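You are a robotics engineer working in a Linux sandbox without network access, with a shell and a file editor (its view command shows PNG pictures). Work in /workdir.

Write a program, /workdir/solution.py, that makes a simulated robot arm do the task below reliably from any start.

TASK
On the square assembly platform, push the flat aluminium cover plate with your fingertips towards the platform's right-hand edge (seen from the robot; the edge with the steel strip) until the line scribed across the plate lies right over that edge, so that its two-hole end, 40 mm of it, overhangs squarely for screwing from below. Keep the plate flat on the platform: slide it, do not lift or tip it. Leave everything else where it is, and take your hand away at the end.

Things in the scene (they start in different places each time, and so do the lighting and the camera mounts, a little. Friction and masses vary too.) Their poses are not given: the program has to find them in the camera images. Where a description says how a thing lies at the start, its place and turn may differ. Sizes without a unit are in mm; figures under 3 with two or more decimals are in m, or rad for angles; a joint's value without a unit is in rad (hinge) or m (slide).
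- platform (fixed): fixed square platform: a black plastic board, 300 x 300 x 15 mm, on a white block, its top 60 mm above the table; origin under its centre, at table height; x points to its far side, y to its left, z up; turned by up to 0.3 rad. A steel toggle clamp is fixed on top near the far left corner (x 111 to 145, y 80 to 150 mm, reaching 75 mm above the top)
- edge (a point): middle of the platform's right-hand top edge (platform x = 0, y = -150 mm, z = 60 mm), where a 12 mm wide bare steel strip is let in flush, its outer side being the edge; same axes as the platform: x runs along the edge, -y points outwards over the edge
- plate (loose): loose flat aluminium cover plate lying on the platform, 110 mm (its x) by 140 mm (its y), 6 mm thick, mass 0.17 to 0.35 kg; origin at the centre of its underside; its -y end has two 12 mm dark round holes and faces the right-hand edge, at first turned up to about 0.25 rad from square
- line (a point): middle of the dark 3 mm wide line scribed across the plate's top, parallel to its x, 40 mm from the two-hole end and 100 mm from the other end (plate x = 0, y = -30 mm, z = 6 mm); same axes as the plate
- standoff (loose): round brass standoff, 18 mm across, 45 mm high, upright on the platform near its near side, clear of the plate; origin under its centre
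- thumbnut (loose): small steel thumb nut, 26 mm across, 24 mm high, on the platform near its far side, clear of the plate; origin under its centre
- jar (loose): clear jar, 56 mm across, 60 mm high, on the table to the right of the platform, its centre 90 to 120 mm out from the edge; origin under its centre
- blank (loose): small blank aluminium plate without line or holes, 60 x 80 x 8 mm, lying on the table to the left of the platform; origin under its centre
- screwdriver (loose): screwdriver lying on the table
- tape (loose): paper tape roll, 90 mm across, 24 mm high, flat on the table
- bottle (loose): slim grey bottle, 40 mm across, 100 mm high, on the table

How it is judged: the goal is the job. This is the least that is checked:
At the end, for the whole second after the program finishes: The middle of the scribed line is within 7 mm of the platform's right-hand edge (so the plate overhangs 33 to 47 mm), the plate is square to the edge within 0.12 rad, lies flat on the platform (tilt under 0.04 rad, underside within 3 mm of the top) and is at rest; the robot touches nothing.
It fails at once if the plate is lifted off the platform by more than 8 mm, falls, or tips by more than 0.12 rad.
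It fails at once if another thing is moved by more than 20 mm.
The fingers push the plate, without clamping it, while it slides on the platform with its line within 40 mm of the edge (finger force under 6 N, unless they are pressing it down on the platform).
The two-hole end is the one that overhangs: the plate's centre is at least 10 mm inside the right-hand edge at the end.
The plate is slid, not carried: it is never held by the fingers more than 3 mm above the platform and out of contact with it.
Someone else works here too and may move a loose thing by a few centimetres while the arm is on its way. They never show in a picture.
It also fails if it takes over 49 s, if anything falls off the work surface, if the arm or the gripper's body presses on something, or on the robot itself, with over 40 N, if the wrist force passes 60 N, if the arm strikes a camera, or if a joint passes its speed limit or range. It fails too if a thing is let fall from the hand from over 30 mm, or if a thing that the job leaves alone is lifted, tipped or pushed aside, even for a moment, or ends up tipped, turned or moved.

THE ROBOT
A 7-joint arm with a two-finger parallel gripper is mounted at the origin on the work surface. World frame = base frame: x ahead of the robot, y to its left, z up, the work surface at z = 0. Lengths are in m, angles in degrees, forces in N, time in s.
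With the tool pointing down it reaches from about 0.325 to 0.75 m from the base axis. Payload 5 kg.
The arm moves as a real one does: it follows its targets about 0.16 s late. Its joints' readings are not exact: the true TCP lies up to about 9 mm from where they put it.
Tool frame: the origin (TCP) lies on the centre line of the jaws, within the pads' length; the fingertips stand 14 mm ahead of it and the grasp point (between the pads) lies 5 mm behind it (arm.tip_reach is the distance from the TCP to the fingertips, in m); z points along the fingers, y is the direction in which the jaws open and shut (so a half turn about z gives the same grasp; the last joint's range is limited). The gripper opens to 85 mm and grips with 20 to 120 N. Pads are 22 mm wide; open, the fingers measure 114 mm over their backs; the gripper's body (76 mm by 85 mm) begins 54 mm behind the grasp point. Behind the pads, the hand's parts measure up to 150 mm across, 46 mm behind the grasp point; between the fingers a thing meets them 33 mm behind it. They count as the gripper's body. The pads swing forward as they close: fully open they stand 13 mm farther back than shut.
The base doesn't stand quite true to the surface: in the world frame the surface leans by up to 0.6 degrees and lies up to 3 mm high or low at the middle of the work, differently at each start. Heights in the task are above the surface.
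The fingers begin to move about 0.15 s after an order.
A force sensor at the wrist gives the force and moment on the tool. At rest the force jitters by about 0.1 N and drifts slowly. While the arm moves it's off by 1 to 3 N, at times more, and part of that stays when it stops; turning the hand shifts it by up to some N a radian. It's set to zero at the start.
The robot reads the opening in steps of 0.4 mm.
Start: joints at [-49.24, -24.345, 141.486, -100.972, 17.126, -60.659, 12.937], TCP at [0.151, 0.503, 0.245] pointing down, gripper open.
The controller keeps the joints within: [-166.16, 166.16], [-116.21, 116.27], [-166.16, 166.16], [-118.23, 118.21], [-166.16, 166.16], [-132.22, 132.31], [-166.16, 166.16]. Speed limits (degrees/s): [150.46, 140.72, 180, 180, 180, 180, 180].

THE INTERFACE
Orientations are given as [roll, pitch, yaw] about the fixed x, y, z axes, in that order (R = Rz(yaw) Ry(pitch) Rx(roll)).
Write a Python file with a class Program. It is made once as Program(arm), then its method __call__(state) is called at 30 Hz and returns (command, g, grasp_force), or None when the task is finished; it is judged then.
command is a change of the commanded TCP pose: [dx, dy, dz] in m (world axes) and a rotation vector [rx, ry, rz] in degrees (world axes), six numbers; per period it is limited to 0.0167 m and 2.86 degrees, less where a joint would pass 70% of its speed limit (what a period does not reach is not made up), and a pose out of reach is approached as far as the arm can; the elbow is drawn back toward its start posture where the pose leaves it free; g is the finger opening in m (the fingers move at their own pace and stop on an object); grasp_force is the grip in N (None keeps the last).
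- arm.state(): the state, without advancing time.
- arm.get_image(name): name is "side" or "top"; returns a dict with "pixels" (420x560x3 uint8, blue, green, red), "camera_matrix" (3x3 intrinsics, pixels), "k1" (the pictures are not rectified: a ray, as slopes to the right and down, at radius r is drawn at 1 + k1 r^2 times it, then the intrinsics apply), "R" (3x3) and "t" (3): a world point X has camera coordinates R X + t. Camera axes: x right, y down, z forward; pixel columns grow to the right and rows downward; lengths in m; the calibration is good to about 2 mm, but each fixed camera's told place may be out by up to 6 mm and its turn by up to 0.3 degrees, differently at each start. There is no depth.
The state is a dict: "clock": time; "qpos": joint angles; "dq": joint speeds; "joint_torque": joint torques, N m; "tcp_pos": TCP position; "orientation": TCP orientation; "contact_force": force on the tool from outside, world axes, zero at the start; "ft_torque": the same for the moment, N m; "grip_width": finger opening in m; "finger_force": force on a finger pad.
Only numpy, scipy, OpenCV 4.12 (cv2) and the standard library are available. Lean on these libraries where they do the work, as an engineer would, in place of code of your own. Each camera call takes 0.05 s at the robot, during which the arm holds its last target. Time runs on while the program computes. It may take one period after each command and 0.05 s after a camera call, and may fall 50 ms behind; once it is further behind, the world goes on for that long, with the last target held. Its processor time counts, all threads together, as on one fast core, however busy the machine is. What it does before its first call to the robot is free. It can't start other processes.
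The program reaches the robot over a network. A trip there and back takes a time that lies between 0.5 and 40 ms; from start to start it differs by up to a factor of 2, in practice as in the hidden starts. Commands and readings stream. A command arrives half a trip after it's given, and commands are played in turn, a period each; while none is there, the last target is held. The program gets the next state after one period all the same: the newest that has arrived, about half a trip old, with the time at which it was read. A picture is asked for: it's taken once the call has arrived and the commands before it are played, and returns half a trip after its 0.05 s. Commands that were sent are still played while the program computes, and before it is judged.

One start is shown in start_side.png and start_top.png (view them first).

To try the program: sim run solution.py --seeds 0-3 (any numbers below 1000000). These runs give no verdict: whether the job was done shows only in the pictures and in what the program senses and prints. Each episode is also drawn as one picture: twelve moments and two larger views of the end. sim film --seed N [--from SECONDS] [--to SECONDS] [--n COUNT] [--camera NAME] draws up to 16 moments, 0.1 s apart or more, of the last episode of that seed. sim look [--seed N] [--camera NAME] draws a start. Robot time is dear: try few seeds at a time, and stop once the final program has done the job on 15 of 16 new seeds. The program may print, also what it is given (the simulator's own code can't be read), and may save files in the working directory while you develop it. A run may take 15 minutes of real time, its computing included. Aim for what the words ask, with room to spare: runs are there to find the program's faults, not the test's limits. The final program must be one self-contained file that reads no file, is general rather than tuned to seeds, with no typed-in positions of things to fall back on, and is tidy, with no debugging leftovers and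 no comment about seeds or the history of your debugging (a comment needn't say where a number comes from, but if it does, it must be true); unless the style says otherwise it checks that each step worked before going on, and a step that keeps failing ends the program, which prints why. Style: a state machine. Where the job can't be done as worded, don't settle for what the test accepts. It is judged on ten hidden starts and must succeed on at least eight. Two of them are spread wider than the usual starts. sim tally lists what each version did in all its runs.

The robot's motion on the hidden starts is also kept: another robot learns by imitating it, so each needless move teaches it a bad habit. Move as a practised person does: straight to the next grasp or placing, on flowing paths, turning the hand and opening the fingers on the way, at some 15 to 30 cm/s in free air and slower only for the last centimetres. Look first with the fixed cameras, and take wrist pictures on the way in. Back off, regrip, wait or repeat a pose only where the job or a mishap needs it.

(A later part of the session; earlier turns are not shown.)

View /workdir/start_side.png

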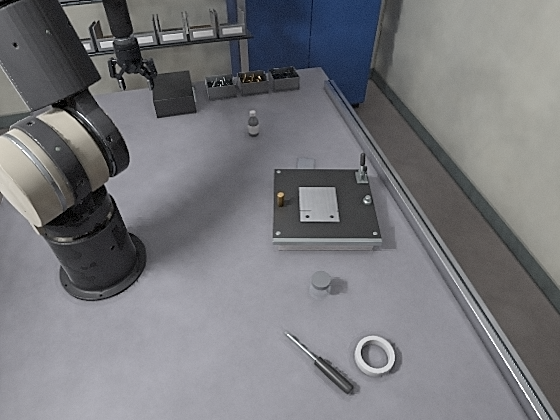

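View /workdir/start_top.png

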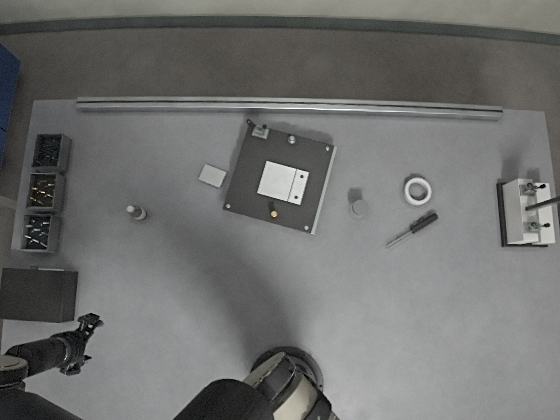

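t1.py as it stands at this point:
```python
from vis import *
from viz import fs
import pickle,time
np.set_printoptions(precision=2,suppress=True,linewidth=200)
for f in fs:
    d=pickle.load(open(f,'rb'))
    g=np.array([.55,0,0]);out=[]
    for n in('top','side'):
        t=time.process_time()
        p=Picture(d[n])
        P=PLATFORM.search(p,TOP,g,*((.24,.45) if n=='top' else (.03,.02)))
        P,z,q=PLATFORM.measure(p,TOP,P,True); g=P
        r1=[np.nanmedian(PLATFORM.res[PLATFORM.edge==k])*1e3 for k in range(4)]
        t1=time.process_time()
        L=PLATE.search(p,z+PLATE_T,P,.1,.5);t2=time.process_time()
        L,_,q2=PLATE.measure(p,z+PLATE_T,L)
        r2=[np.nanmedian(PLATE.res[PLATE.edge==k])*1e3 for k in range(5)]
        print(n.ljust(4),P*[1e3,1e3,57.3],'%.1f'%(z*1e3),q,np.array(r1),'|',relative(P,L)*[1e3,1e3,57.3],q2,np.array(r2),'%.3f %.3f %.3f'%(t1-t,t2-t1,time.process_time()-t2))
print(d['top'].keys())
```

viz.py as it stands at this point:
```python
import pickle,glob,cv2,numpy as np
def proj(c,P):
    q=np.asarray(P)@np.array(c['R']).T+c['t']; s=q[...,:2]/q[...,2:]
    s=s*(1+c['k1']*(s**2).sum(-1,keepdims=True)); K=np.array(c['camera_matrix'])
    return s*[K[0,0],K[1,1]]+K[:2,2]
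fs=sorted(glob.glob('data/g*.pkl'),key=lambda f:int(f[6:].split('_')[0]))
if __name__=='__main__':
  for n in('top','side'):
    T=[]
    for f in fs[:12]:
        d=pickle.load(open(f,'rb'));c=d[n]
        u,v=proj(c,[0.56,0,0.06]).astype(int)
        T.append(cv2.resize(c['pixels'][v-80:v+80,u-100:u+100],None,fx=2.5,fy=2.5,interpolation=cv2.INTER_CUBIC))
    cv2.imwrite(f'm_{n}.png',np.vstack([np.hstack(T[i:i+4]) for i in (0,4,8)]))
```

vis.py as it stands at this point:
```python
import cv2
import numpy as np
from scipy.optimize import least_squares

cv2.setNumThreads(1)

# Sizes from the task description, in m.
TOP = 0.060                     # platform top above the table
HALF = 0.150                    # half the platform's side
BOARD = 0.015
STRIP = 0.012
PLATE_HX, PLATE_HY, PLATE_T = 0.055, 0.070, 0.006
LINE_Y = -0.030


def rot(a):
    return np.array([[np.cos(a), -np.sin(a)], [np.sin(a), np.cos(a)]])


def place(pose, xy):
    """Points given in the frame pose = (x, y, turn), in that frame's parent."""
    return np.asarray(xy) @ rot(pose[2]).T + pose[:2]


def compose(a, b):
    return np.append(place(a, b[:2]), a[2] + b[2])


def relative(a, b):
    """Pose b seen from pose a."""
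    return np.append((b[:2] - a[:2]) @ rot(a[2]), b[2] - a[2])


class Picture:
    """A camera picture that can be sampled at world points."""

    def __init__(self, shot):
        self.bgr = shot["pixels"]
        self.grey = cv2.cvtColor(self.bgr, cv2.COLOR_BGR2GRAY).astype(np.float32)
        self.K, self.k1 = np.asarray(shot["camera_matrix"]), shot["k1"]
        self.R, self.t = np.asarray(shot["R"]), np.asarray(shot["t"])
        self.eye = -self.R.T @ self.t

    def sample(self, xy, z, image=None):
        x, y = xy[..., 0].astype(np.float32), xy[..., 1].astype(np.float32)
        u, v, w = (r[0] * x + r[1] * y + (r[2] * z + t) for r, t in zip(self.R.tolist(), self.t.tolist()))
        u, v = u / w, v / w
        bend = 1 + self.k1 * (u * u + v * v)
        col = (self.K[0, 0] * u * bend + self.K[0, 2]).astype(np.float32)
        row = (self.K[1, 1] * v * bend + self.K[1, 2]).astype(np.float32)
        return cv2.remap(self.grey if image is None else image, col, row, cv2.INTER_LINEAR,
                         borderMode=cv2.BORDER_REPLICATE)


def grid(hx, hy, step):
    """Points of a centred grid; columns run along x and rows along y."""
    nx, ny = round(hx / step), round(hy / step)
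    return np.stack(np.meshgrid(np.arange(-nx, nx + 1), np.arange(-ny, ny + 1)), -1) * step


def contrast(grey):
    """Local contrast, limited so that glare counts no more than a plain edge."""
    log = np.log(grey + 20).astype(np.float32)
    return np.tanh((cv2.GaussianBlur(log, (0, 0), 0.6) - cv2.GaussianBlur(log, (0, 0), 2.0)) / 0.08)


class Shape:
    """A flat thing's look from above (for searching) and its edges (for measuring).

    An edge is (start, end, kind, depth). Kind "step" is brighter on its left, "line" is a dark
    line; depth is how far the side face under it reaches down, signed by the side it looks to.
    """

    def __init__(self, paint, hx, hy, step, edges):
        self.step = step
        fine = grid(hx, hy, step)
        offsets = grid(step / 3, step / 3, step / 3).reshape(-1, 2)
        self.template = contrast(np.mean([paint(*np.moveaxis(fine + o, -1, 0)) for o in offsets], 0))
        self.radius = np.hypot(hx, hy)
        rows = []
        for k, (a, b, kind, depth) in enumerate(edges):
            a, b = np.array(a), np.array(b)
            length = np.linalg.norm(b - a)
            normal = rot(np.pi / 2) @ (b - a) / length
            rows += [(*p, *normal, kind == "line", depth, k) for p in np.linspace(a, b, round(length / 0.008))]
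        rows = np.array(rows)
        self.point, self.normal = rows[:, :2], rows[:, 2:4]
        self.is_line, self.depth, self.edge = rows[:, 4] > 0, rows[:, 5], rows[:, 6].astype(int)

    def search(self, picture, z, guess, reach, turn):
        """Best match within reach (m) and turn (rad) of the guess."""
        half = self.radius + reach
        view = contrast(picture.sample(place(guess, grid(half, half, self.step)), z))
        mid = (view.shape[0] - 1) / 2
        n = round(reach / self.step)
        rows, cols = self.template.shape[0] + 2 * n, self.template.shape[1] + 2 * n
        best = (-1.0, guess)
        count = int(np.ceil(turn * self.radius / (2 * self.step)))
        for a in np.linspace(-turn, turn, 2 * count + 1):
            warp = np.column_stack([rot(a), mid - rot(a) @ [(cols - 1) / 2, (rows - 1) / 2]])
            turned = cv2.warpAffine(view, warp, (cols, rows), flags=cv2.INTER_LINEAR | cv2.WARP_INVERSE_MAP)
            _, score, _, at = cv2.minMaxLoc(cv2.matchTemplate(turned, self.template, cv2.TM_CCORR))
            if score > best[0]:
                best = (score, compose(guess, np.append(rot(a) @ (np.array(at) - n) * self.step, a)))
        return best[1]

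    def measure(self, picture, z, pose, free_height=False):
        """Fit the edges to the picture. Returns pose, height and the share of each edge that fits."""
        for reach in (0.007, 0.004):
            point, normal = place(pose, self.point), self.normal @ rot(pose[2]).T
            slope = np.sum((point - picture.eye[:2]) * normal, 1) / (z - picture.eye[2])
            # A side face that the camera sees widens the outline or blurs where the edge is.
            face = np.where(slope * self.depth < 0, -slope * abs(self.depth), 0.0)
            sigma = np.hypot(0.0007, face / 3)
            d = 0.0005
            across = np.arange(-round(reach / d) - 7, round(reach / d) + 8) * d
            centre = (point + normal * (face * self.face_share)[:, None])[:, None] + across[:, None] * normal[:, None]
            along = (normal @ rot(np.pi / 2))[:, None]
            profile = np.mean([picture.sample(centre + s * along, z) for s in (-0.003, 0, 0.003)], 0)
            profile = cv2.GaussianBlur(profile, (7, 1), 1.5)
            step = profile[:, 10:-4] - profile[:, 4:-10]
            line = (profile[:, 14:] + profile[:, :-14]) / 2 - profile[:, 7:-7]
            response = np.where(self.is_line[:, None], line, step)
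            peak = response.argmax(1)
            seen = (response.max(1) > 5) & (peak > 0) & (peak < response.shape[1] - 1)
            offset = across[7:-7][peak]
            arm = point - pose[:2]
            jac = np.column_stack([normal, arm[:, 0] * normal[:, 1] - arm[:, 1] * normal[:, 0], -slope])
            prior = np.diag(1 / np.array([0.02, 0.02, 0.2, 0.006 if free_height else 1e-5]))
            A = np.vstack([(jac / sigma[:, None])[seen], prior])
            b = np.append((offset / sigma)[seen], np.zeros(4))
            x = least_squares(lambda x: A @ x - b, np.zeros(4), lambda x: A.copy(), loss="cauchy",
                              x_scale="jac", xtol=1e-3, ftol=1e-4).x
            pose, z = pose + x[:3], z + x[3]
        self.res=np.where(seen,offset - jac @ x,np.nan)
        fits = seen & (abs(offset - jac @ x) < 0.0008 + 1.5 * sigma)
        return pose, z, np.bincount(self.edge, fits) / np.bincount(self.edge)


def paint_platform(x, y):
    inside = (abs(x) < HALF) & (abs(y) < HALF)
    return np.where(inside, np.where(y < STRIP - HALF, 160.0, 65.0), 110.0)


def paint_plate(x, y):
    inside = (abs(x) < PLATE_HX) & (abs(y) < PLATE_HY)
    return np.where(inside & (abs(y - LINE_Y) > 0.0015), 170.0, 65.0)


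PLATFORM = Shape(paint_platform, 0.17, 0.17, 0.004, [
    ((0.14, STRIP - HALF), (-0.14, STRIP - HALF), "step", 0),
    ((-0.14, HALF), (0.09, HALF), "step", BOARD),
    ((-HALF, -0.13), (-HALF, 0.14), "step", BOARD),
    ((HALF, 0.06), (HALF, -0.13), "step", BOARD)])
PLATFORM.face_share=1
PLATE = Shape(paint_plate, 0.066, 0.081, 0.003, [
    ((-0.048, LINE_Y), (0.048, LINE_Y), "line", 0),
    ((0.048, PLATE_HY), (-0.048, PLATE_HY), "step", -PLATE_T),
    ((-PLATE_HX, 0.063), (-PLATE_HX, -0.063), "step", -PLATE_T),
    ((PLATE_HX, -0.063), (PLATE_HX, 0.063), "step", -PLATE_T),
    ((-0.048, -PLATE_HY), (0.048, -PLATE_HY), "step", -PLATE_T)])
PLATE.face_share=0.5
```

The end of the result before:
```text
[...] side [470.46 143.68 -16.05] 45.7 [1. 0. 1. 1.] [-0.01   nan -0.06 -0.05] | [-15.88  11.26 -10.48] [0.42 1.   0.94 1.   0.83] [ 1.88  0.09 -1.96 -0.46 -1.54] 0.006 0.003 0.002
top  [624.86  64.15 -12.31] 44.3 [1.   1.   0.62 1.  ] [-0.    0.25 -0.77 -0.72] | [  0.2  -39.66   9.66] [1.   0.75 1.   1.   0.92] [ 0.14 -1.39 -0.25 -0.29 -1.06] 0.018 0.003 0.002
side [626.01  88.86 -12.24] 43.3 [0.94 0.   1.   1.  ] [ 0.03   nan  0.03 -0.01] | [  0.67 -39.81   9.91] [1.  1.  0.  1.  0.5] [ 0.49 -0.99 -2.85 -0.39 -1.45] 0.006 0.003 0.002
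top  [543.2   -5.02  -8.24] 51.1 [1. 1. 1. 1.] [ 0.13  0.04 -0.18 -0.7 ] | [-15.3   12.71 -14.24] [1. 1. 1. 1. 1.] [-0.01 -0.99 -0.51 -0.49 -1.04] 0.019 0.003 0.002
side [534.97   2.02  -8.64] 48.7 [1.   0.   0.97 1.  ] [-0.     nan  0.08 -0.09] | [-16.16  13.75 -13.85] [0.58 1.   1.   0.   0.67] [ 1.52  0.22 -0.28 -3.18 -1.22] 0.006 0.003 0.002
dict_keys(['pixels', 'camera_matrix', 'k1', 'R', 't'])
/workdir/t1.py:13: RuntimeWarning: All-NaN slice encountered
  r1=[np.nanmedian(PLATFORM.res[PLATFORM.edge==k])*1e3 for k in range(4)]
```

```bash
cd /workdir; sed -i 's/slope \* self.depth < 0, -slope/slope * self.depth > 0, slope/' vis.py; OMP_NUM_THREADS=1 python3 t1.py 2>/dev/null
```

```text
top  [668.33  99.68 -17.01] 61.8 [1.   0.79 0.94 1.  ] [ 0.    0.08 -0.44 -0.48] | [ 8.   10.41  6.61] [1. 1. 1. 1. 1.] [-0.15 -0.62 -0.04  0.   -1.16] 0.023 0.004 0.002
side [662.   104.78 -17.  ] 55.5 [1.   1.   0.94 1.  ] [ 0.06 -0.02 -0.09 -0.09] | [ 9.04 11.04  6.58] [0.75 0.67 0.38 1.   1.  ] [-0.48 -1.09 -2.05 -0.42  0.34] 0.006 0.003 0.002
top  [548.12  15.82  15.37] 55.4 [1. 1. 1. 1.] [ 0.06  0.05 -0.41 -0.2 ] | [ -9.12 -22.31  -2.47] [1. 1. 1. 1. 1.] [ 0.03 -0.48 -0.02  0.05 -0.53] 0.019 0.003 0.002
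side [553.4    7.83  14.94] 51.0 [1.   1.   1.   0.96] [ 0.04  0.02 -0.92 -0.53] | [ -7.95 -21.49  -2.42] [1. 1. 1. 1. 1.] [-0.74 -0.49 -0.39 -0.15  0.51] 0.006 0.003 0.002
top  [575.48  88.55 -13.95] 59.7 [1.   0.97 1.   1.  ] [-0.47 -0.49  0.51  0.53] | [  1.21  -2.75 -12.94] [1.   0.92 1.   1.   1.  ] [ 0.09 -1.07 -0.24 -0.06 -0.44] 0.018 0.003 0.002
side [571.61  89.59 -14.01] 63.3 [0.97 0.55 1.   1.  ] [ 0.23  0.23 -0.06 -0.04] | [  2.49  -1.28 -13.21] [0.25 0.67 0.44 1.   1.  ] [-0.5  -1.16 -2.29 -0.46 -0.85] 0.006 0.003 0.002
top  [534.3    2.42  -7.62] 56.2 [1.   1.   1.   0.88] [-0.01 -0.02 -0.    0.11] | [-18.67 -24.79 -13.11] [1. 1. 1. 1. 1.] [ 0.05 -0.47  0.05  0.05 -0.47] 0.019 0.003 0.002
side [532.32   1.26  -7.54] 63.0 [1.   0.93 0.88 1.  ] [ 0.84  1.13 -0.66 -0.86] | [-17.93 -24.77 -12.9 ] [1.   1.   0.88 1.   1.  ] [ 0.08  0.44 -0.95 -1.3   1.55] 0.006 0.003 0.002
top  [594.67  39.87   2.77] 58.2 [1.   0.93 0.97 1.  ] [-0.5   0.01  0.54  0.41] | [-16.95 -21.6   -9.64] [1. 1. 1. 1. 1.] [ 0.07 -0.82 -0.1  -0.15 -0.91] 0.018 0.003 0.002
side [598.68  45.51   3.21] 51.1 [1.   1.   0.88 0.92] [-0.39 -0.45  2.36  0.64] | [-18.78 -20.43  -9.36] [1.   1.   0.88 0.56 1.  ] [-0.52 -0.47 -1.05 -1.22  0.43] 0.006 0.003 0.002
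top  [576.3  -31.86 -14.77] 63.6 [1.  1.  0.5 1. ] [ 0.39  0.46 -2.32 -0.51] | [  1.13 -24.91  -9.24] [1. 1. 1. 1. 1.] [ 0.02  0.    0.46  0.05 -0.48] 0.018 0.003 0.002
side [578.03 -32.31 -14.62] 62.2 [1.   1.   1.   0.92] [ 0.48  0.36 -0.61 -1.16] | [  0.98 -24.28  -9.25] [1. 1. 1. 1. 1.] [-0.05  0.54 -0.39 -0.86  1.47] 0.005 0.003 0.002
top  [445.47 179.35  -9.27] 63.2 [1.   0.97 0.24 0.96] [-0.    0.04  0.08  0.02] | [-8.71  7.14  9.13] [1.   1.   1.   0.94 1.  ] [ 0.1  -0.53 -0.3  -0.37 -0.91] 0.018 0.003 0.002
side [444.33 186.68  -9.16] 59.6 [1.   0.55 1.   1.  ] [ 0.38  1.66 -0.48 -0.5 ] | [-8.83  8.38  8.89] [0.92 0.92 1.   1.   1.  ] [-0.75 -0.78 -0.91 -0.68  0.55] 0.005 0.003 0.002
top  [604.59 202.77   9.62] 62.8 [1.   1.   1.   0.92] [ 0.11  0.36 -0.49 -1.09] | [  9.53 -24.28  -3.63] [1. 1. 1. 1. 1.] [ 0.07 -0.26  0.41  0.21 -1.02] 0.018 0.003 0.002
side [604.09 205.84   9.59] 50.4 [1.   1.   1.   0.96] [ 0.08  0.07 -0.87 -0.49] | [ 10.83 -23.61  -3.52] [1.   1.   0.94 1.   1.  ] [-0.43 -0.06 -1.05 -0.44  1.06] 0.006 0.003 0.002
top  [655.1  -26.09  -4.11] 65.8 [1.   1.   0.47 0.96] [-0.07 -0.06 -0.32 -0.1 ] | [14.56 -8.15 -4.82] [1. 1. 1. 1. 1.] [ 0.01 -0.25  0.1   0.04 -0.46] 0.019 0.003 0.002
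side [662.77 -19.42  -4.6 ] 59.2 [1.   1.   0.94 0.92] [ 0.45  0.76 -1.29 -0.49] | [14.55 -7.57 -4.96] [1.   0.92 0.88 1.   1.  ] [-0.56 -0.22 -1.61 -0.32  1.41] 0.006 0.003 0.002
top  [501.56 -64.94   9.58] 57.1 [1. 1. 1. 1.] [-0.04 -0.02  0.    0.44] | [ 5.37  9.88 11.89] [1. 1. 1. 1. 1.] [ 0.01 -1.   -0.46 -0.48 -0.49] 0.019 0.003 0.002
side [490.06 -61.39   9.5 ] 56.0 [1.   0.97 1.   1.  ] [ 0.02  0.53 -0.49 -0.05] | [ 5.89 10.37 12.28] [1. 1. 1. 1. 1.] [-0.54 -0.44  0.02 -0.02  0.46] 0.006 0.003 0.002
top  [651.13  26.53 -11.35] 65.4 [1.   1.   0.62 1.  ] [-0.05  0.09 -0.47 -0.24] | [ -7.53 -34.93 -10.96] [1.   1.   1.   1.   0.92] [ 0.5  -0.03  0.46  0.03 -0.98] 0.020 0.003 0.002
side [647.04  31.24 -10.55] 59.1 [1.   0.83 0.85 1.  ] [ 0. -0.  0. -0.] | [ -8.78 -33.95  -9.43] [0.92 1.   0.81 0.38 1.  ] [-0.13 -0.22 -0.86 -2.12  0.69] 0.005 0.003 0.002
top  [459.62 130.45 -16.05] 57.5 [1. 1. 1. 1.] [-0.05 -0.38  0.06  0.51] | [-15.17  11.05 -10.61] [1. 1. 1. 1. 1.] [ 0.07 -0.32 -0.47 -0.27 -0.44] 0.018 0.003 0.002
side [467.06 132.7  -15.92] 58.8 [1.   0.97 0.97 1.  ] [-0.5  -0.47  0.03  0.01] | [-15.36  11.78 -10.67] [1. 1. 1. 1. 1.] [-0.17 -0.05 -0.57 -0.53  0.36] 0.006 0.003 0.002
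top  [624.79  64.5  -12.33] 58.4 [1.   1.   0.71 1.  ] [-0.01  0.03 -0.52 -0.26] | [ -2.4  -40.56   9.77] [1. 1. 1. 1. 1.] [ 0.34 -0.61  0.27  0.2  -0.86] 0.018 0.003 0.002
side [622.73  75.56 -12.45] 60.5 [1.   0.62 1.   1.  ] [ 0.5   1.31 -0.02 -0.34] | [ -1.75 -40.24   9.82] [1. 1. 1. 1. 1.] [-0.57 -0.43 -0.88 -0.53  0.43] 0.006 0.003 0.002
top  [543.92  -4.21  -8.15] 61.3 [1. 1. 1. 1.] [ 0.05 -0.05  0.01  0.03] | [-17.22  11.66 -14.25] [1. 1. 1. 1. 1.] [ 0.   -0.51  0.02 -0.04 -0.51] 0.018 0.003 0.002
side [533.37  -8.61  -8.68] 63.8 [1.  0.9 1.  1. ] [ 0.04 -0.05  0.04 -0.05] | [-16.12  12.09 -13.87] [0.92 0.92 0.88 1.   1.  ] [ 0.04  0.42 -1.32 -0.66  1.28] 0.005 0.003 0.002
dict_keys(['pixels', 'camera_matrix', 'k1', 'R', 't'])
```

```bash
cd /workdir; cat > t2.py <<'E'
from vis import *
from viz import fs
import pickle,time
T=[]
for f in fs[:12]:
    d=pickle.load(open(f,'rb'))
    p=Picture(d['top'])
    P=PLATFORM.search(p,TOP,np.array([.55,0,0]),.24,.45)
    P,z,q=PLATFORM.measure(p,TOP,P,True)
    im=p.sample(place(P,grid(.2,.2,.001)),z+.03,p.bgr).copy()
    for k in range(50,351,50):
        im[k,::4]=(0,255,0); im[::4,k]=(0,255,0)
    T.append(im[::-1])
cv2.imwrite('m.png',np.vstack([np.hstack(T[i:i+4]) for i in (0,4,8)]))
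E
python3 t2.py
```

View /workdir/m.png

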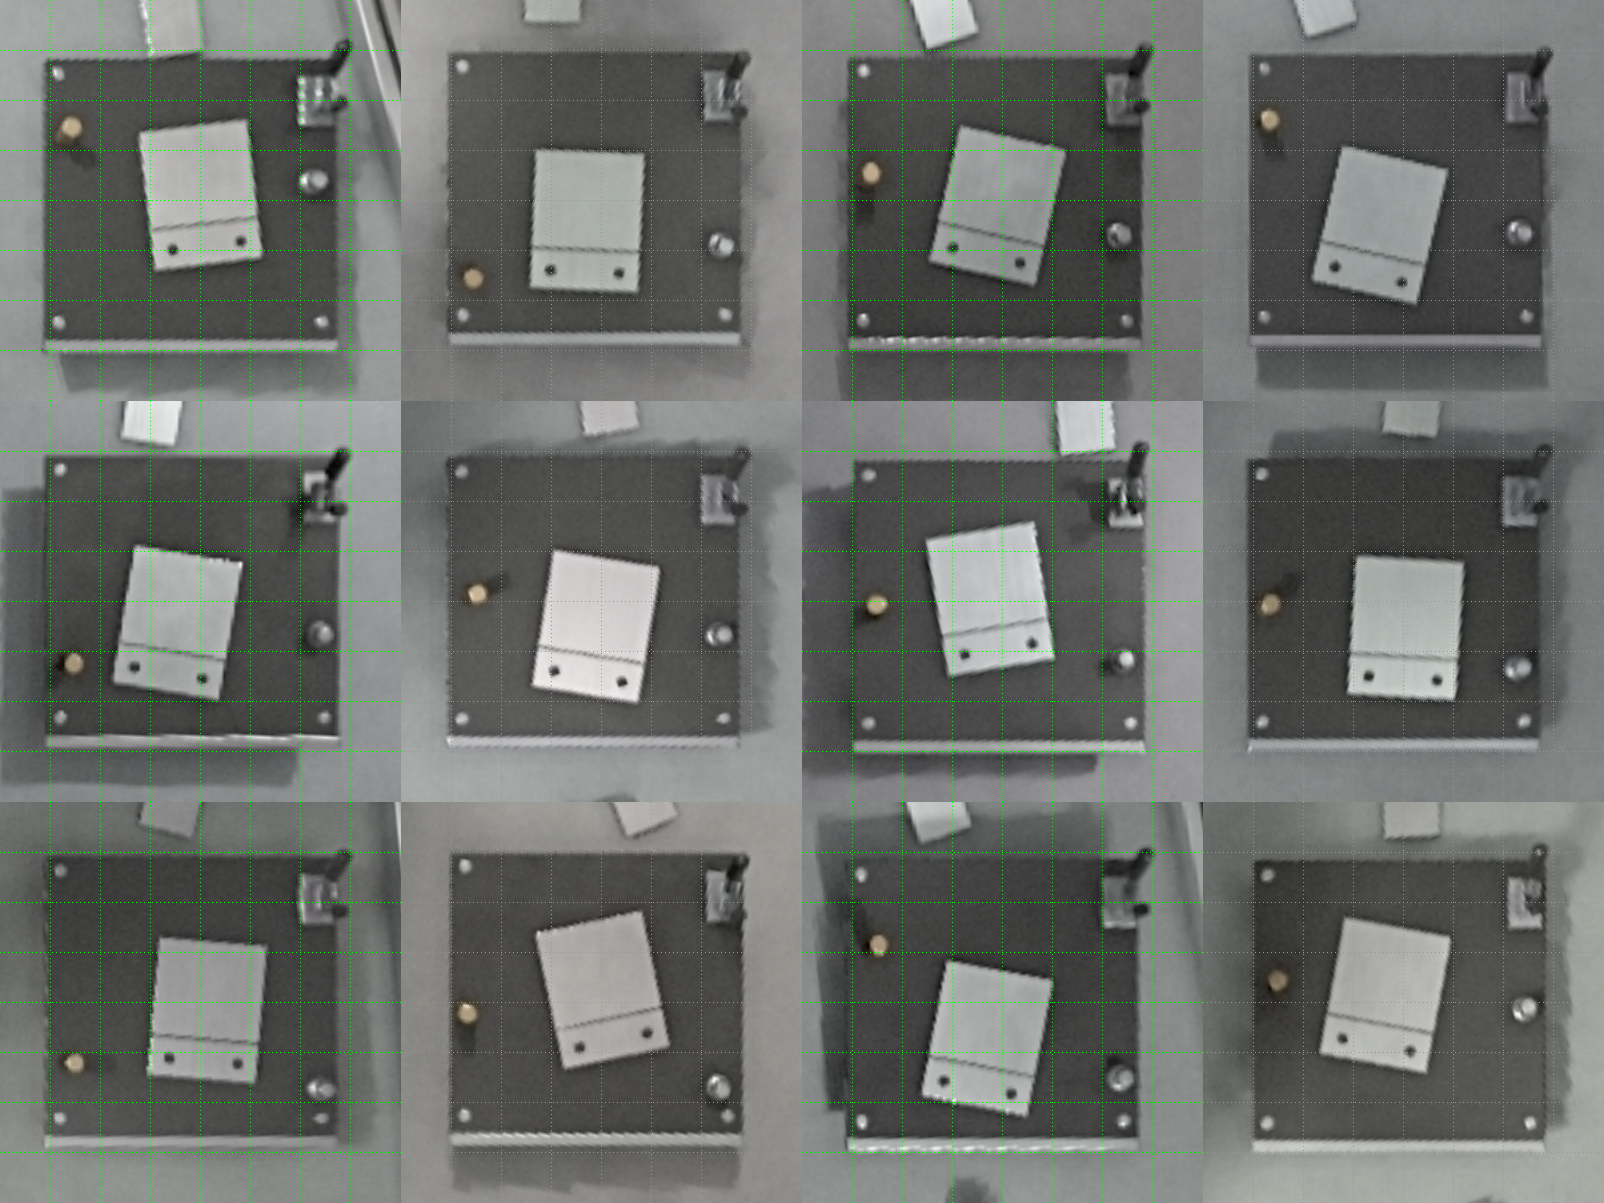

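```bash
cd /workdir; cat > solution.py <<'E'
"""Slide the cover plate until its scribed line lies over the platform's right-hand edge.

The two fingertips, held apart, push the plate's rear edge, so the plate follows the hand's turn.
The platform's height is found by touch. The plate is measured against the platform within each
camera's own view, so that the errors in the cameras' and the arm's calibration cancel.

States: survey -> approach -> descend -> touch -> push -> finish -> verify -> withdraw,
with "recover" leading back to descend after a mishap.

Lengths are in m and angles in rad. A pose is (x, y, turn), in the platform's frame unless it says
otherwise; a waypoint is (x, y, z, turn) of the TCP in the world.
"""
import cv2
import numpy as np
from scipy.interpolate import BPoly
from scipy.optimize import least_squares

cv2.setNumThreads(1)

# The scene and the hand.
TOP = 0.060                     # platform top above the table
HALF = 0.150                    # half the platform's side
BOARD = 0.015
STRIP = 0.012
PLATE_HX, PLATE_HY, PLATE_T = 0.055, 0.070, 0.006
LINE_Y = -0.030
GOAL_Y = -HALF - LINE_Y         # plate centre when the line is over the edge
PAD_HALF = 0.011
PAD_SWING = 0.013
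FULL_OPENING = 0.085
# Obstacles are upright cylinders (x, y, radius, height): here the clamp's base and its levers.
CLAMP = [(0.128, y, r, h) for y in (0.095, 0.115, 0.138) for r, h in ((0.017, 0.015), (0.009, 0.075))]
STANDOFF, THUMBNUT = (0.009, 0.045), (0.013, 0.024)

# Motion.
PERIOD = 1 / 30
ACCEL = 0.6
FREE_SPEED, PUSH_SPEED, FINE_SPEED, TOUCH_SPEED = 0.28, 0.07, 0.025, 0.015
TURN_LENGTH = 0.12              # path length that one radian of turn counts for
SAFE_HEIGHT = 0.065             # fingertips above the platform: clear of the loose things
HEIGHT_DOUBT = 0.014            # how far the platform may be from where the arm expects it
GLIDE_HEIGHT = 0.002            # fingertips above the platform while pushing
GAP = 0.020                     # between pads and plate at touch-down
FINAL_STRETCH = 0.022           # pushed after a fresh look at the plate
ROOM = 0.014                    # wanted clearance from obstacles
TOUCH_FORCE, DRAG_FORCE, BLOCK_FORCE = 2.0, 5.0, 18.0
LINE_TOLERANCE, TURN_TOLERANCE = 0.0025, 0.05
TRIES = 3
TIME_LIMIT = 44.0


# ---------------------------------------------------------------- plane geometry

def rot(a):
    return np.array([[np.cos(a), -np.sin(a)], [np.sin(a), np.cos(a)]])


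def place(pose, xy):
    """Points given in the frame of a pose, in that frame's parent."""
    return np.asarray(xy) @ rot(pose[2]).T + pose[:2]


def compose(a, b):
    return np.append(place(a, b[:2]), a[2] + b[2])


def relative(a, b):
    """Pose b seen from pose a."""
    return np.append((b[:2] - a[:2]) @ rot(a[2]), b[2] - a[2])


def grid(hx, hy, step):
    """Points of a centred grid; columns run along x and rows along y."""
    nx, ny = round(hx / step), round(hy / step)
    return np.stack(np.meshgrid(np.arange(-nx, nx + 1), np.arange(-ny, ny + 1)), -1) * step


def bezier(*points):
    return BPoly(np.array(points)[:, None], [0, 1])(np.linspace(0, 1, 80))


def line_error(plate):
    """How far the middle of the line still is inside the edge."""
    return place(plate, (0, LINE_Y))[1] + HALF


# ---------------------------------------------------------------- vision

class Picture:
    """A camera picture that can be sampled at world points."""

    def __init__(self, shot):
        self.bgr = shot["pixels"]
        self.grey = cv2.cvtColor(self.bgr, cv2.COLOR_BGR2GRAY).astype(np.float32)
        self.K, self.k1 = np.asarray(shot["camera_matrix"]), shot["k1"]
        self.R, self.t = np.asarray(shot["R"]), np.asarray(shot["t"])
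        self.eye = -self.R.T @ self.t

    def sample(self, xy, z, colour=False):
        u, v, w = (r[0] * xy[..., 0] + r[1] * xy[..., 1] + (r[2] * z + t) for r, t in zip(self.R, self.t))
        u, v = u / w, v / w
        bend = 1 + self.k1 * (u * u + v * v)
        col = (self.K[0, 0] * u * bend + self.K[0, 2]).astype(np.float32)
        row = (self.K[1, 1] * v * bend + self.K[1, 2]).astype(np.float32)
        return cv2.remap(self.bgr if colour else self.grey, col, row, cv2.INTER_LINEAR,
                         borderMode=cv2.BORDER_REPLICATE)


def contrast(grey):
    """Local contrast, limited so that glare counts no more than a plain edge."""
    log = np.log(grey + 20).astype(np.float32)
    return np.tanh((cv2.GaussianBlur(log, (0, 0), 0.6) - cv2.GaussianBlur(log, (0, 0), 2.0)) / 0.08)


class Shape:
    """A flat thing's look from above (for searching) and its edges (for measuring).

    An edge is (start, end, kind, depth). A "step" is brighter on its left; a "line" is dark. Where
    the camera sees the side face, the outline lies abs(depth) under the top; depth is positive if
    that face looks to the left.
    """

    def __init__(self, paint, hx, hy, step, edges):
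        self.step, self.radius = step, np.hypot(hx, hy)
        pixels = grid(hx, hy, step)
        within_pixel = grid(step / 3, step / 3, step / 3).reshape(-1, 2)
        self.template = contrast(np.mean([paint(*np.moveaxis(pixels + o, -1, 0)) for o in within_pixel], 0))
        rows = []
        for k, (a, b, kind, depth) in enumerate(edges):
            span = np.subtract(b, a)
            length = np.linalg.norm(span)
            normal = rot(np.pi / 2) @ span / length
            rows += [(*p, *normal, kind == "line", depth, k) for p in np.linspace(a, b, round(length / 0.008))]
        rows = np.array(rows)
        self.point, self.normal = rows[:, :2], rows[:, 2:4]
        self.is_line, self.depth, self.edge = rows[:, 4] > 0, rows[:, 5], rows[:, 6].astype(int)

    def search(self, picture, z, guess, reach, turn):
        """World pose of the best match within reach and turn of the guess."""
        half = self.radius + reach
        view = contrast(picture.sample(place(guess, grid(half, half, self.step)), z))
        middle = (view.shape[0] - 1) / 2
        n = round(reach / self.step)
        rows, cols = self.template.shape[0] + 2 * n, self.template.shape[1] + 2 * n
        count = int(np.ceil(turn * self.radius / (2 * self.step)))
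        best_score, best = -np.inf, guess
        for a in np.linspace(-turn, turn, 2 * count + 1):
            warp = np.column_stack([rot(a), middle - rot(a) @ [(cols - 1) / 2, (rows - 1) / 2]])
            turned = cv2.warpAffine(view, warp, (cols, rows), flags=cv2.INTER_LINEAR | cv2.WARP_INVERSE_MAP)
            _, score, _, at = cv2.minMaxLoc(cv2.matchTemplate(turned, self.template, cv2.TM_CCORR))
            if score > best_score:
                best_score, best = score, compose(guess, np.append(rot(a) @ (np.array(at) - n) * self.step, a))
        return best

    def measure(self, picture, z, pose, free_height=False):
        """Fit the edges to the picture: world pose, height, and the share of each edge that fits."""
        prior = np.diag(1 / np.array([0.02, 0.02, 0.2, 0.006 if free_height else 1e-5]))
        for reach in (14, 8):
            point, normal = place(pose, self.point), self.normal @ rot(pose[2]).T
            slope = np.sum((picture.eye[:2] - point) * normal, 1) / (picture.eye[2] - z)
            face = np.where(slope * self.depth > 0, slope * abs(self.depth), 0.0)
            sigma = np.hypot(0.0007, face / 2)

            across = np.arange(-reach - 7, reach + 8) * 0.0005
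            probe = point[:, None] + (face[:, None] + across)[..., None] * normal[:, None]
            along = (normal @ rot(np.pi / 2))[:, None]
            profile = np.mean([picture.sample(probe + s * along, z) for s in (-0.003, 0, 0.003)], 0)
            profile = cv2.GaussianBlur(profile, (7, 1), 1.5)
            step = profile[:, 10:-4] - profile[:, 4:-10]
            line = (profile[:, 14:] + profile[:, :-14]) / 2 - profile[:, 7:-7]
            response = np.where(self.is_line[:, None], line, step)
            peak = response.argmax(1)
            seen = (response.max(1) > 5) & (peak > 0) & (peak < 2 * reach)
            offset = across[7:-7][peak]

            lever = point - pose[:2]
            jac = np.column_stack([normal, lever[:, 0] * normal[:, 1] - lever[:, 1] * normal[:, 0], -slope])
            A = np.vstack([(jac / sigma[:, None])[seen], prior])
            b = np.append((offset / sigma)[seen], np.zeros(4))
            change = least_squares(lambda x: A @ x - b, np.zeros(4), lambda x: A.copy(), loss="cauchy",
                                   x_scale="jac", xtol=1e-3, ftol=1e-4).x
            pose, z = pose + change[:3], z + change[3]
        fits = seen & (abs(offset - jac @ change) < 0.001 + 1.5 * sigma)
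        return pose, z, np.bincount(self.edge, fits) / np.bincount(self.edge)


def paint_platform(x, y):
    inside = (abs(x) < HALF) & (abs(y) < HALF)
    return np.where(inside, np.where(y < STRIP - HALF, 160.0, 65.0), 110.0)


def paint_plate(x, y):
    inside = (abs(x) < PLATE_HX) & (abs(y) < PLATE_HY)
    return np.where(inside & (abs(y - LINE_Y) > 0.0015), 170.0, 65.0)


PLATFORM = Shape(paint_platform, 0.17, 0.17, 0.004, [
    ((0.14, STRIP - HALF), (-0.14, STRIP - HALF), "step", 0),
    ((-0.14, HALF), (0.09, HALF), "step", BOARD),
    ((-HALF, -0.13), (-HALF, 0.14), "step", BOARD),
    ((HALF, 0.06), (HALF, -0.13), "step", BOARD)])
PLATE = Shape(paint_plate, 0.066, 0.081, 0.003, [
    ((-0.048, LINE_Y), (0.048, LINE_Y), "line", 0),
    ((0.048, PLATE_HY), (-0.048, PLATE_HY), "step", -PLATE_T / 2),
    ((-0.048, -PLATE_HY), (0.048, -PLATE_HY), "step", -PLATE_T / 2),
    ((-PLATE_HX, 0.063), (-PLATE_HX, -0.063), "step", -PLATE_T / 2),
    ((PLATE_HX, -0.063), (PLATE_HX, 0.063), "step", -PLATE_T / 2)])


class View:
    """The platform as one camera sees it; things on it are measured against that."""

    def __init__(self, picture, guess, reach, turn):
        rough = PLATFORM.search(picture, TOP, guess, reach, turn)
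        self.pose, self.z, fit = PLATFORM.measure(picture, TOP, rough, free_height=True)
        self.found = fit[0] > 0.6 and fit.mean() > 0.6
        ray = np.append(self.pose[:2], self.z) - picture.eye
        self.world = np.append(self.pose[:2] + ray[:2] * (TOP - self.z) / ray[2], self.pose[2])

    def plate(self, picture, guess, reach, turn):
        """The plate's pose, or None if it doesn't show well enough."""
        z = self.z + PLATE_T
        rough = PLATE.search(picture, z, compose(self.pose, guess), reach, turn)
        pose, _, fit = PLATE.measure(picture, z, rough)
        good = fit[:3].sum() > 1.1 and fit[3:].sum() > 0.7
        return relative(self.pose, pose) if good else None

    def obstacles(self, picture, plate):
        """The standoff (by its colour) and the thumb nut (as a blob), each None if not seen."""
        step = 0.002
        xy = grid(HALF, HALF, step)
        x, y = np.moveaxis(xy, -1, 0)

        def peak(score, allowed, least):
            score = np.where(allowed, score, -np.inf)
            at = np.unravel_index(score.argmax(), score.shape)
            return xy[at] if score[at] > least else None

        bgr = picture.sample(place(self.pose, xy), self.z + 0.7 * STANDOFF[1], colour=True).astype(np.float32)
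        brass = cv2.GaussianBlur((bgr[..., 2] - bgr[..., 0]) / (bgr[..., 2] + 20), (0, 0), 0.007 / step)
        standoff = peak(brass - np.median(brass), x < 0, 0.08)

        grey = picture.sample(place(self.pose, xy), self.z + THUMBNUT[1] / 2).astype(np.uint8)
        off_plate = (abs((xy - plate[:2]) @ rot(plate[2])) > (PLATE_HX + 0.008, PLATE_HY + 0.016)).any(-1)
        free = off_plate & (x > 0) & (x < HALF - 0.010) & (y > 0.030 - HALF) & (y < 0.065)
        odd = np.minimum(cv2.absdiff(grey, cv2.medianBlur(grey, 25)), 50) * free
        thumbnut = peak(cv2.GaussianBlur(odd.astype(np.float32), (0, 0), 0.008 / step), free, 12)
        return {STANDOFF: standoff, THUMBNUT: thumbnut}


# ---------------------------------------------------------------- planning

def push_path(plate, slant):
    """Plate poses from here to the goal: it moves along its heading, turned by slant, and squares up."""
    y = np.linspace(plate[1], min(GOAL_Y, plate[1] - 0.001), 40)
    turning = max(0.8 * (y[0] - y[-1] - FINAL_STRETCH), 0.6 * (y[0] - y[-1]))
    turn = plate[2] * (1 + np.cos(np.pi * np.minimum((y[0] - y) / turning, 1))) / 2
    x = plate[0] + np.append(0, np.cumsum(np.tan(turn[1:] + slant) * -np.diff(y)))
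    return np.column_stack([x, y, turn])


def box_clearance(poses, hx, hy, obstacle):
    """Least distance between an obstacle and a rectangle carried along the poses."""
    dx, dy = (np.array(obstacle[:2]) - poses[:, :2]).T
    c, s = np.cos(poses[:, 2]), np.sin(poses[:, 2])
    out_x, out_y = abs(c * dx + s * dy) - hx, abs(c * dy - s * dx) - hy
    return np.hypot(np.maximum(out_x, 0), np.maximum(out_y, 0)).min() - obstacle[2]


class Plan:
    """The plainest push that keeps plate and hand clear of the obstacles."""

    def __init__(self, plate, obstacles, gap):
        self.plate = plate
        # The fingertips must come down on the platform, so a narrow margin behind the plate is shared.
        self.gap = min(gap, gap / GAP * (HALF - place(plate, (0, PLATE_HY))[1]) / 2)

        def plate_room(slant):
            return min(box_clearance(push_path(plate, slant), PLATE_HX, PLATE_HY, o) for o in obstacles)

        self.slant = max((0, 0.08, -0.08, 0.16, -0.16, 0.24, -0.24), key=lambda s: min(plate_room(s), ROOM))
        self.plate_path = push_path(plate, self.slant)

        def hand_room(hold):
            opening, shift = hold
            poses = self.hand_path(shift)
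            widths = [opening / 2 + 0.0145, 0.064 + 0.13 * opening]      # finger backs, knuckles
            return min(box_clearance(poses, np.interp(o[3], [0.020, 0.055], widths), 0.020, o) for o in obstacles)

        holds = [(0.060, 0), (0.052, 0.008), (0.052, -0.008), (0.044, 0.014), (0.044, -0.014)]
        hold = max(holds, key=lambda h: min(hand_room(h), ROOM))
        self.opening, self.hand = hold[0], self.hand_path(hold[1])
        self.room = min(plate_room(self.slant), hand_room(hold))

    def hand_path(self, shift):
        """Hand poses: the touch-down place, then behind each pose of the plate."""
        behind = np.array([shift, PLATE_HY + PAD_HALF, 0])
        return np.array([compose(self.plate, behind + (0, self.gap, 0))]
                        + [compose(p, behind) for p in self.plate_path])


# ---------------------------------------------------------------- the state machine

class Program:
    """Each state is a generator: it yields one command a period and returns the next state."""

    def __init__(self, arm):
        self.arm = arm
        self.state = None
        self.target = None          # the waypoint last commanded
        self.speed = 0.0
        self.opening = FULL_OPENING
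        self.views = {}
        self.frame = None           # the platform's pose in the world
        self.plate = None
        self.loose = {}
        self.plan = None
        self.gap = GAP
        self.rest_force = np.zeros(3)
        self.mishaps = self.nudges = 0
        self.steps = self.run()

    def __call__(self, state):
        self.state = state
        return next(self.steps, None)

    def run(self):
        self.target = self.waypoint_now()
        current = self.survey
        while current is not None:
            if self.state["clock"] > TIME_LIMIT and current != self.withdraw:
                current = self.give_up("out of time")
            current = yield from current()

    # ---- states

    def survey(self):
        """Find the platform in both cameras, and the things on it."""
        middle_of_reach = np.array([0.54, 0.0, 0.0])
        for _ in range(TRIES):
            top, side = self.picture("top"), self.picture("side")
            above = View(top, middle_of_reach, 0.28, 0.5)
            aslant = View(side, above.world, 0.03, 0.02)
            self.plate = above.plate(top, np.zeros(3), 0.10, 0.55) if above.found else None
            if self.plate is not None:
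                self.views = {"side": aslant, "top": above} if aslant.found else {"top": above}
                self.frame = 0.65 * above.world + 0.35 * aslant.world if aslant.found else above.world
                self.note_obstacles(above.obstacles(top, self.plate))
                self.make_plan()
                return self.approach
            yield self.command(self.target)
        print("Stopped: the platform and the plate were not found in the pictures.")
        return None

    def approach(self):
        """Sweep to above the touch-down place, turning the hand and setting the fingers on the way."""
        above = self.waypoint(self.plan.hand[0], self.level(SAFE_HEIGHT))
        midway = (self.target + above) / 2
        midway[2] = self.target[2]
        yield from self.follow(bezier(self.target, midway, above + (0, 0, 0.05, 0), above), FREE_SPEED, 0.08)
        return self.descend

    def descend(self):
        """Look again, since things may have been moved, and come down behind the plate."""
        if not (yield from self.find_plate(self.plate, 0.08, 0.5, with_obstacles=True)):
            return self.give_up("the plate can't be seen")
        self.make_plan()
        if self.plan.room < -0.005:
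            return self.give_up("there is no clear way to push the plate")
        low = self.waypoint(self.plan.hand[0], self.level(HEIGHT_DOUBT))
        drop = np.array([0, 0, self.target[2] - low[2], 0])
        path = bezier(self.target, self.target - 0.2 * drop, low + 0.7 * drop, low)
        yield from self.follow(path, FREE_SPEED / 2, TOUCH_SPEED, accel=ACCEL / 2)
        return self.touch

    def touch(self):
        """Feel for the platform, then hold the fingertips just clear of it."""
        forces = []
        while self.target[2] > self.level(-HEIGHT_DOUBT - 0.004):
            forces.append(self.state["contact_force"])
            self.rest_force = np.median(forces[-12:], axis=0)
            if self.force()[2] > (TOUCH_FORCE if len(forces) > 5 else DRAG_FORCE):
                clear = self.target.copy()
                clear[2] = self.state["tcp_pos"][2] + GLIDE_HEIGHT
                self.speed = 0.0
                yield self.command(clear)
                return self.push
            yield self.command(self.target - (0, 0, TOUCH_SPEED * PERIOD, 0))
        self.gap *= 0.6
        return self.mishap("the fingertips did not meet the platform")

    def push(self):
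        """Push the plate square and most of the way to the edge."""
        if not (yield from self.find_plate(self.plate, 0.08, 0.5)):
            return self.give_up("the plate can't be seen")
        if np.any(abs(relative(self.plan.plate, self.plate)) > (0.008, 0.008, 0.08)):
            return self.mishap("the plate was moved")
        count = max(1, np.sum(self.plan.plate_path[:, 1] > GOAL_Y + FINAL_STRETCH))
        path = [self.waypoint(p, self.target[2]) for p in self.plan.hand[:count + 1]]
        if not (yield from self.follow(path, PUSH_SPEED, FINE_SPEED, accel=ACCEL / 3, gliding=True)):
            return self.mishap("the push was blocked")
        return self.finish

    def finish(self):
        """Measure the plate against hand and edge, and push it the rest of the way."""
        expected = compose(self.hand_now(), np.array([0, -PLATE_HY - PAD_HALF, 0]))
        hand = yield from self.find_plate(expected, 0.10, 0.35)
        if not hand:
            return self.give_up("the plate can't be seen")
        held = relative(self.plate, self.hand_at_picture)
        if abs(held[1] - PLATE_HY - PAD_HALF) > GAP or abs(held[0]) > 0.035 or abs(held[2]) > 0.15:
            if held[1] < PLATE_HY:
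                self.gap += 0.008
            return self.mishap("the plate did not follow the fingers")
        left = max(line_error(self.plate), 0)
        goal = np.array([self.plate[0] + left * self.plan.slant, GOAL_Y, 0])
        end = self.waypoint(compose(goal, held), self.target[2])
        if not (yield from self.follow([self.target, end], FINE_SPEED * 1.4, 0, accel=ACCEL / 6, gliding=True)):
            return self.mishap("the push was blocked")
        yield from self.settle()
        return self.verify

    def verify(self):
        """Check that the line lies squarely over the edge."""
        if not (yield from self.find_plate(np.array([self.plate[0], GOAL_Y, 0]), 0.04, 0.2)):
            return self.give_up("the plate can't be seen")
        left, turn = line_error(self.plate), self.plate[2]
        report = f"the line is {left * 1000:+.1f} mm inside the edge, {turn:+.3f} rad from square"
        if left > LINE_TOLERANCE:
            self.nudges += 1
            return self.finish if self.nudges <= TRIES else self.give_up(report)
        if left < -2 * LINE_TOLERANCE or abs(turn) > TURN_TOLERANCE:
            return self.give_up(report + ", which pushing on can't mend")
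        print(f"Done: {report}.")
        return self.withdraw

    def recover(self):
        """Lift the hand off for another try."""
        yield from self.lift(SAFE_HEIGHT)
        return self.descend

    def withdraw(self):
        """Take the hand away."""
        yield from self.lift(0.12)
        yield from self.settle()
        return None

    def mishap(self, what):
        self.mishaps += 1
        if self.mishaps >= TRIES:
            return self.give_up(what)
        print(f"Trying again: {what}.")
        return self.recover

    def give_up(self, why):
        print(f"Stopped: {why}.")
        return self.withdraw

    # ---- sensing

    def picture(self, name):
        return Picture(self.arm.get_image(name))

    def find_plate(self, guess, reach, turn, with_obstacles=False):
        """Update the plate's pose; the side camera comes first, as the arm hides less from it."""
        for _ in range(TRIES):
            for name, view in self.views.items():
                picture = self.picture(name)
                self.state = self.arm.state()
                plate = view.plate(picture, guess, reach, turn)
                if plate is not None:
                    self.plate, self.hand_at_picture = plate, self.hand_now()
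                    if with_obstacles:
                        self.note_obstacles(view.obstacles(picture, plate))
                    return True
            yield self.command(self.target)
        return False

    def note_obstacles(self, seen):
        self.loose.update({size: xy for size, xy in seen.items() if xy is not None})

    def make_plan(self):
        self.plan = Plan(self.plate, CLAMP + [(*xy, *size) for size, xy in self.loose.items()], self.gap)
        self.opening = self.plan.opening

    def force(self):
        return self.state["contact_force"] - self.rest_force

    def waypoint_now(self):
        """The TCP as the arm reads it; at turn 0 the jaws open along the world's x."""
        return np.append(self.state["tcp_pos"], np.radians(self.state["orientation"][2] - 90))

    def hand_now(self):
        return relative(self.frame, self.waypoint_now()[[0, 1, 3]])

    # ---- moving

    def waypoint(self, pose, z):
        return np.insert(compose(self.frame, pose), 2, z)

    def level(self, height):
        """TCP height that should put the fingertips this far above the platform."""
        return TOP + height + self.arm.tip_reach - PAD_SWING * (self.opening / FULL_OPENING) ** 2

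    def command(self, waypoint):
        change, self.target = waypoint - self.target, waypoint
        return [*change[:3], 0.0, 0.0, np.degrees(change[3])], self.opening, None

    def follow(self, path, top_speed, end_speed, accel=ACCEL, gliding=False):
        """Run along the waypoints. Gliding over the platform, it rises if the fingertips drag, and
        returns False if they are blocked."""
        path = np.array(path)
        along = np.append(0, np.cumsum(np.linalg.norm(np.diff(path, axis=0) * (1, 1, 1, TURN_LENGTH), axis=1)))
        done = 0.0
        while done < along[-1]:
            if gliding and np.linalg.norm(self.force()[:2]) > BLOCK_FORCE:
                self.speed = 0.0
                return False
            if gliding and self.force()[2] > DRAG_FORCE:
                path[:, 2] += 0.0001
            braking = np.sqrt(end_speed ** 2 + 2 * accel * (along[-1] - done))
            self.speed = min(top_speed, self.speed + accel * PERIOD, braking)
            done += self.speed * PERIOD
            yield self.command(np.array([np.interp(done, along, column) for column in path.T]))
        self.speed = end_speed
        return True

    def lift(self, height):
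        """Ease back from the plate and rise, in one curve."""
        back = np.append(rot(self.target[3]) @ (0, 0.010), (0, 0))
        up = np.array([0, 0, max(self.level(height) - self.target[2], 0), 0])
        self.speed = 0.0
        yield from self.follow(bezier(self.target, self.target + back + 0.03 * up, self.target + back + up),
                               FREE_SPEED, 0)

    def settle(self):
        """Let the arm catch up with its target."""
        for _ in range(12):
            if np.linalg.norm((self.target - self.waypoint_now())[:2 + 1]) < 0.0005:
                break
            yield self.command(self.target)
E
cat > hook.txt <<'E'


import pickle as _pk, os as _os, time as _tm
_Base = Program
class Program(_Base):
    def __init__(s, arm):
        s.log=dict(tr=[],pics=[],ev=[]); s.cur=''
        for n in 'survey approach descend touch push finish verify recover withdraw'.split():
            def mk(n,f):
                def g():
                    s.cur=n; s.log['ev'].append((n,s.state['clock']))
                    return (yield from f())
                return g
            setattr(s,n,mk(n,getattr(s,n)))
        super().__init__(arm)
    def picture(s,name):
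        shot=s.arm.get_image(name); s.log['pics'].append((s.cur,name,s.state['clock'],shot)); return Picture(shot)
    def find_plate(s,*a,**k):
        r=yield from super().find_plate(*a,**k)
        print(' %s t=%.2f plate'%(s.cur,s.state['clock']),np.round(s.plate*[1e3,1e3,57.3],1),'held',np.round(relative(s.plate,s.hand_at_picture)*[1e3,1e3,57.3],1),s.log['pics'][-1][1]) if r else print('miss')
        return r
    def make_plan(s):
        super().make_plan(); p=s.plan
        print(' plan',np.round(s.plate*[1e3,1e3,57.3],1),[np.round(v*1e3) for v in s.loose.values()],'slant',p.slant,'open',p.opening,'room %.0f gap %.0f'%(p.room*1e3,p.gap*1e3))
    def __call__(s,st):
        r=super().__call__(st)
        s.log['tr'].append((s.cur,st,s.target.copy()))
        if r is None:
            s.log.update(frame=s.frame,views={k:(v.pose,v.z) for k,v in s.views.items()})
            z=[t[2][2] for t in s.log['tr'] if t[0]=='push']
            name='r_%d_%d'%(round(s.frame[0]*1e3),round(s.frame[1]*1e3))
            if z: print(' touch dz %.1f rise %.1f'%((z[0]-GLIDE_HEIGHT-s.level(0))*1e3,(z[-1]-z[0])*1e3),name)
            _pk.dump(s.log,open('/workdir/data/%s.pkl'%name,'wb'))
        return r
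E
cat solution.py hook.txt > dbg.py; sim run dbg.py --seeds 0-1
```

```text
seed 0: ran (9.37 s)
  peaks (forces smoothed over 0.04 s; joint_speed as a share of its limit): {'wrist_N': 59.86, 'joint_speed': 0.29}
  printed:
     plan [ 8.1 10.4  6.6] [array([-132.,   68.]), array([122.,  24.])] slant 0 open 0.06 room 43 gap 20
     descend t=2.79 plate [ 9.1 11.1  6.6] held [-2.7 93.4 -0.7] side
     plan [ 9.1 11.1  6.6] [array([-130.,   70.]), array([118.,  14.])] slant 0 open 0.06 room 37 gap 20
     push t=3.91 plate [ 9.  11.1  6.5] held [  0.8 101.9   0. ] side
     finish t=6.03 plate [ 10.4 -91.3  -1.1] held [ 2.4 80.2  1. ] side
     verify t=7.08 plate [  11.7 -118.9   -0.7] held [ 0.2 79.3  1.7] side
    Done: the line is +1.1 mm inside the edge, -0.013 rad from square.
     touch dz 11.8 rise 0.7 r_666_100
seed 1: stopped at 3.93 s: the force at the wrist passed 60 N (3.93 s)
  peaks (forces smoothed over 0.04 s; joint_speed as a share of its limit): {'wrist_N': 60.88, 'joint_speed': 0.63}
  printed:
     plan [ -9.1 -22.3  -2.5] [array([-130.,  -76.]), array([126., -46.])] slant 0 open 0.06 room 49 gap 20
     descend t=2.58 plate [ -7.8 -21.6  -2.5] held [ -7.4 104.6  -1.3] side
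     plan [ -7.8 -21.6  -2.5] [array([-128.,  -78.]), array([124., -48.])] slant 0 open 0.06 room 49 gap 20
seed 0 drawn, picture: /workdir/pics/film_16_0.png
seed 1 drawn, picture: /workdir/pics/film_16_1.png
2 run
```

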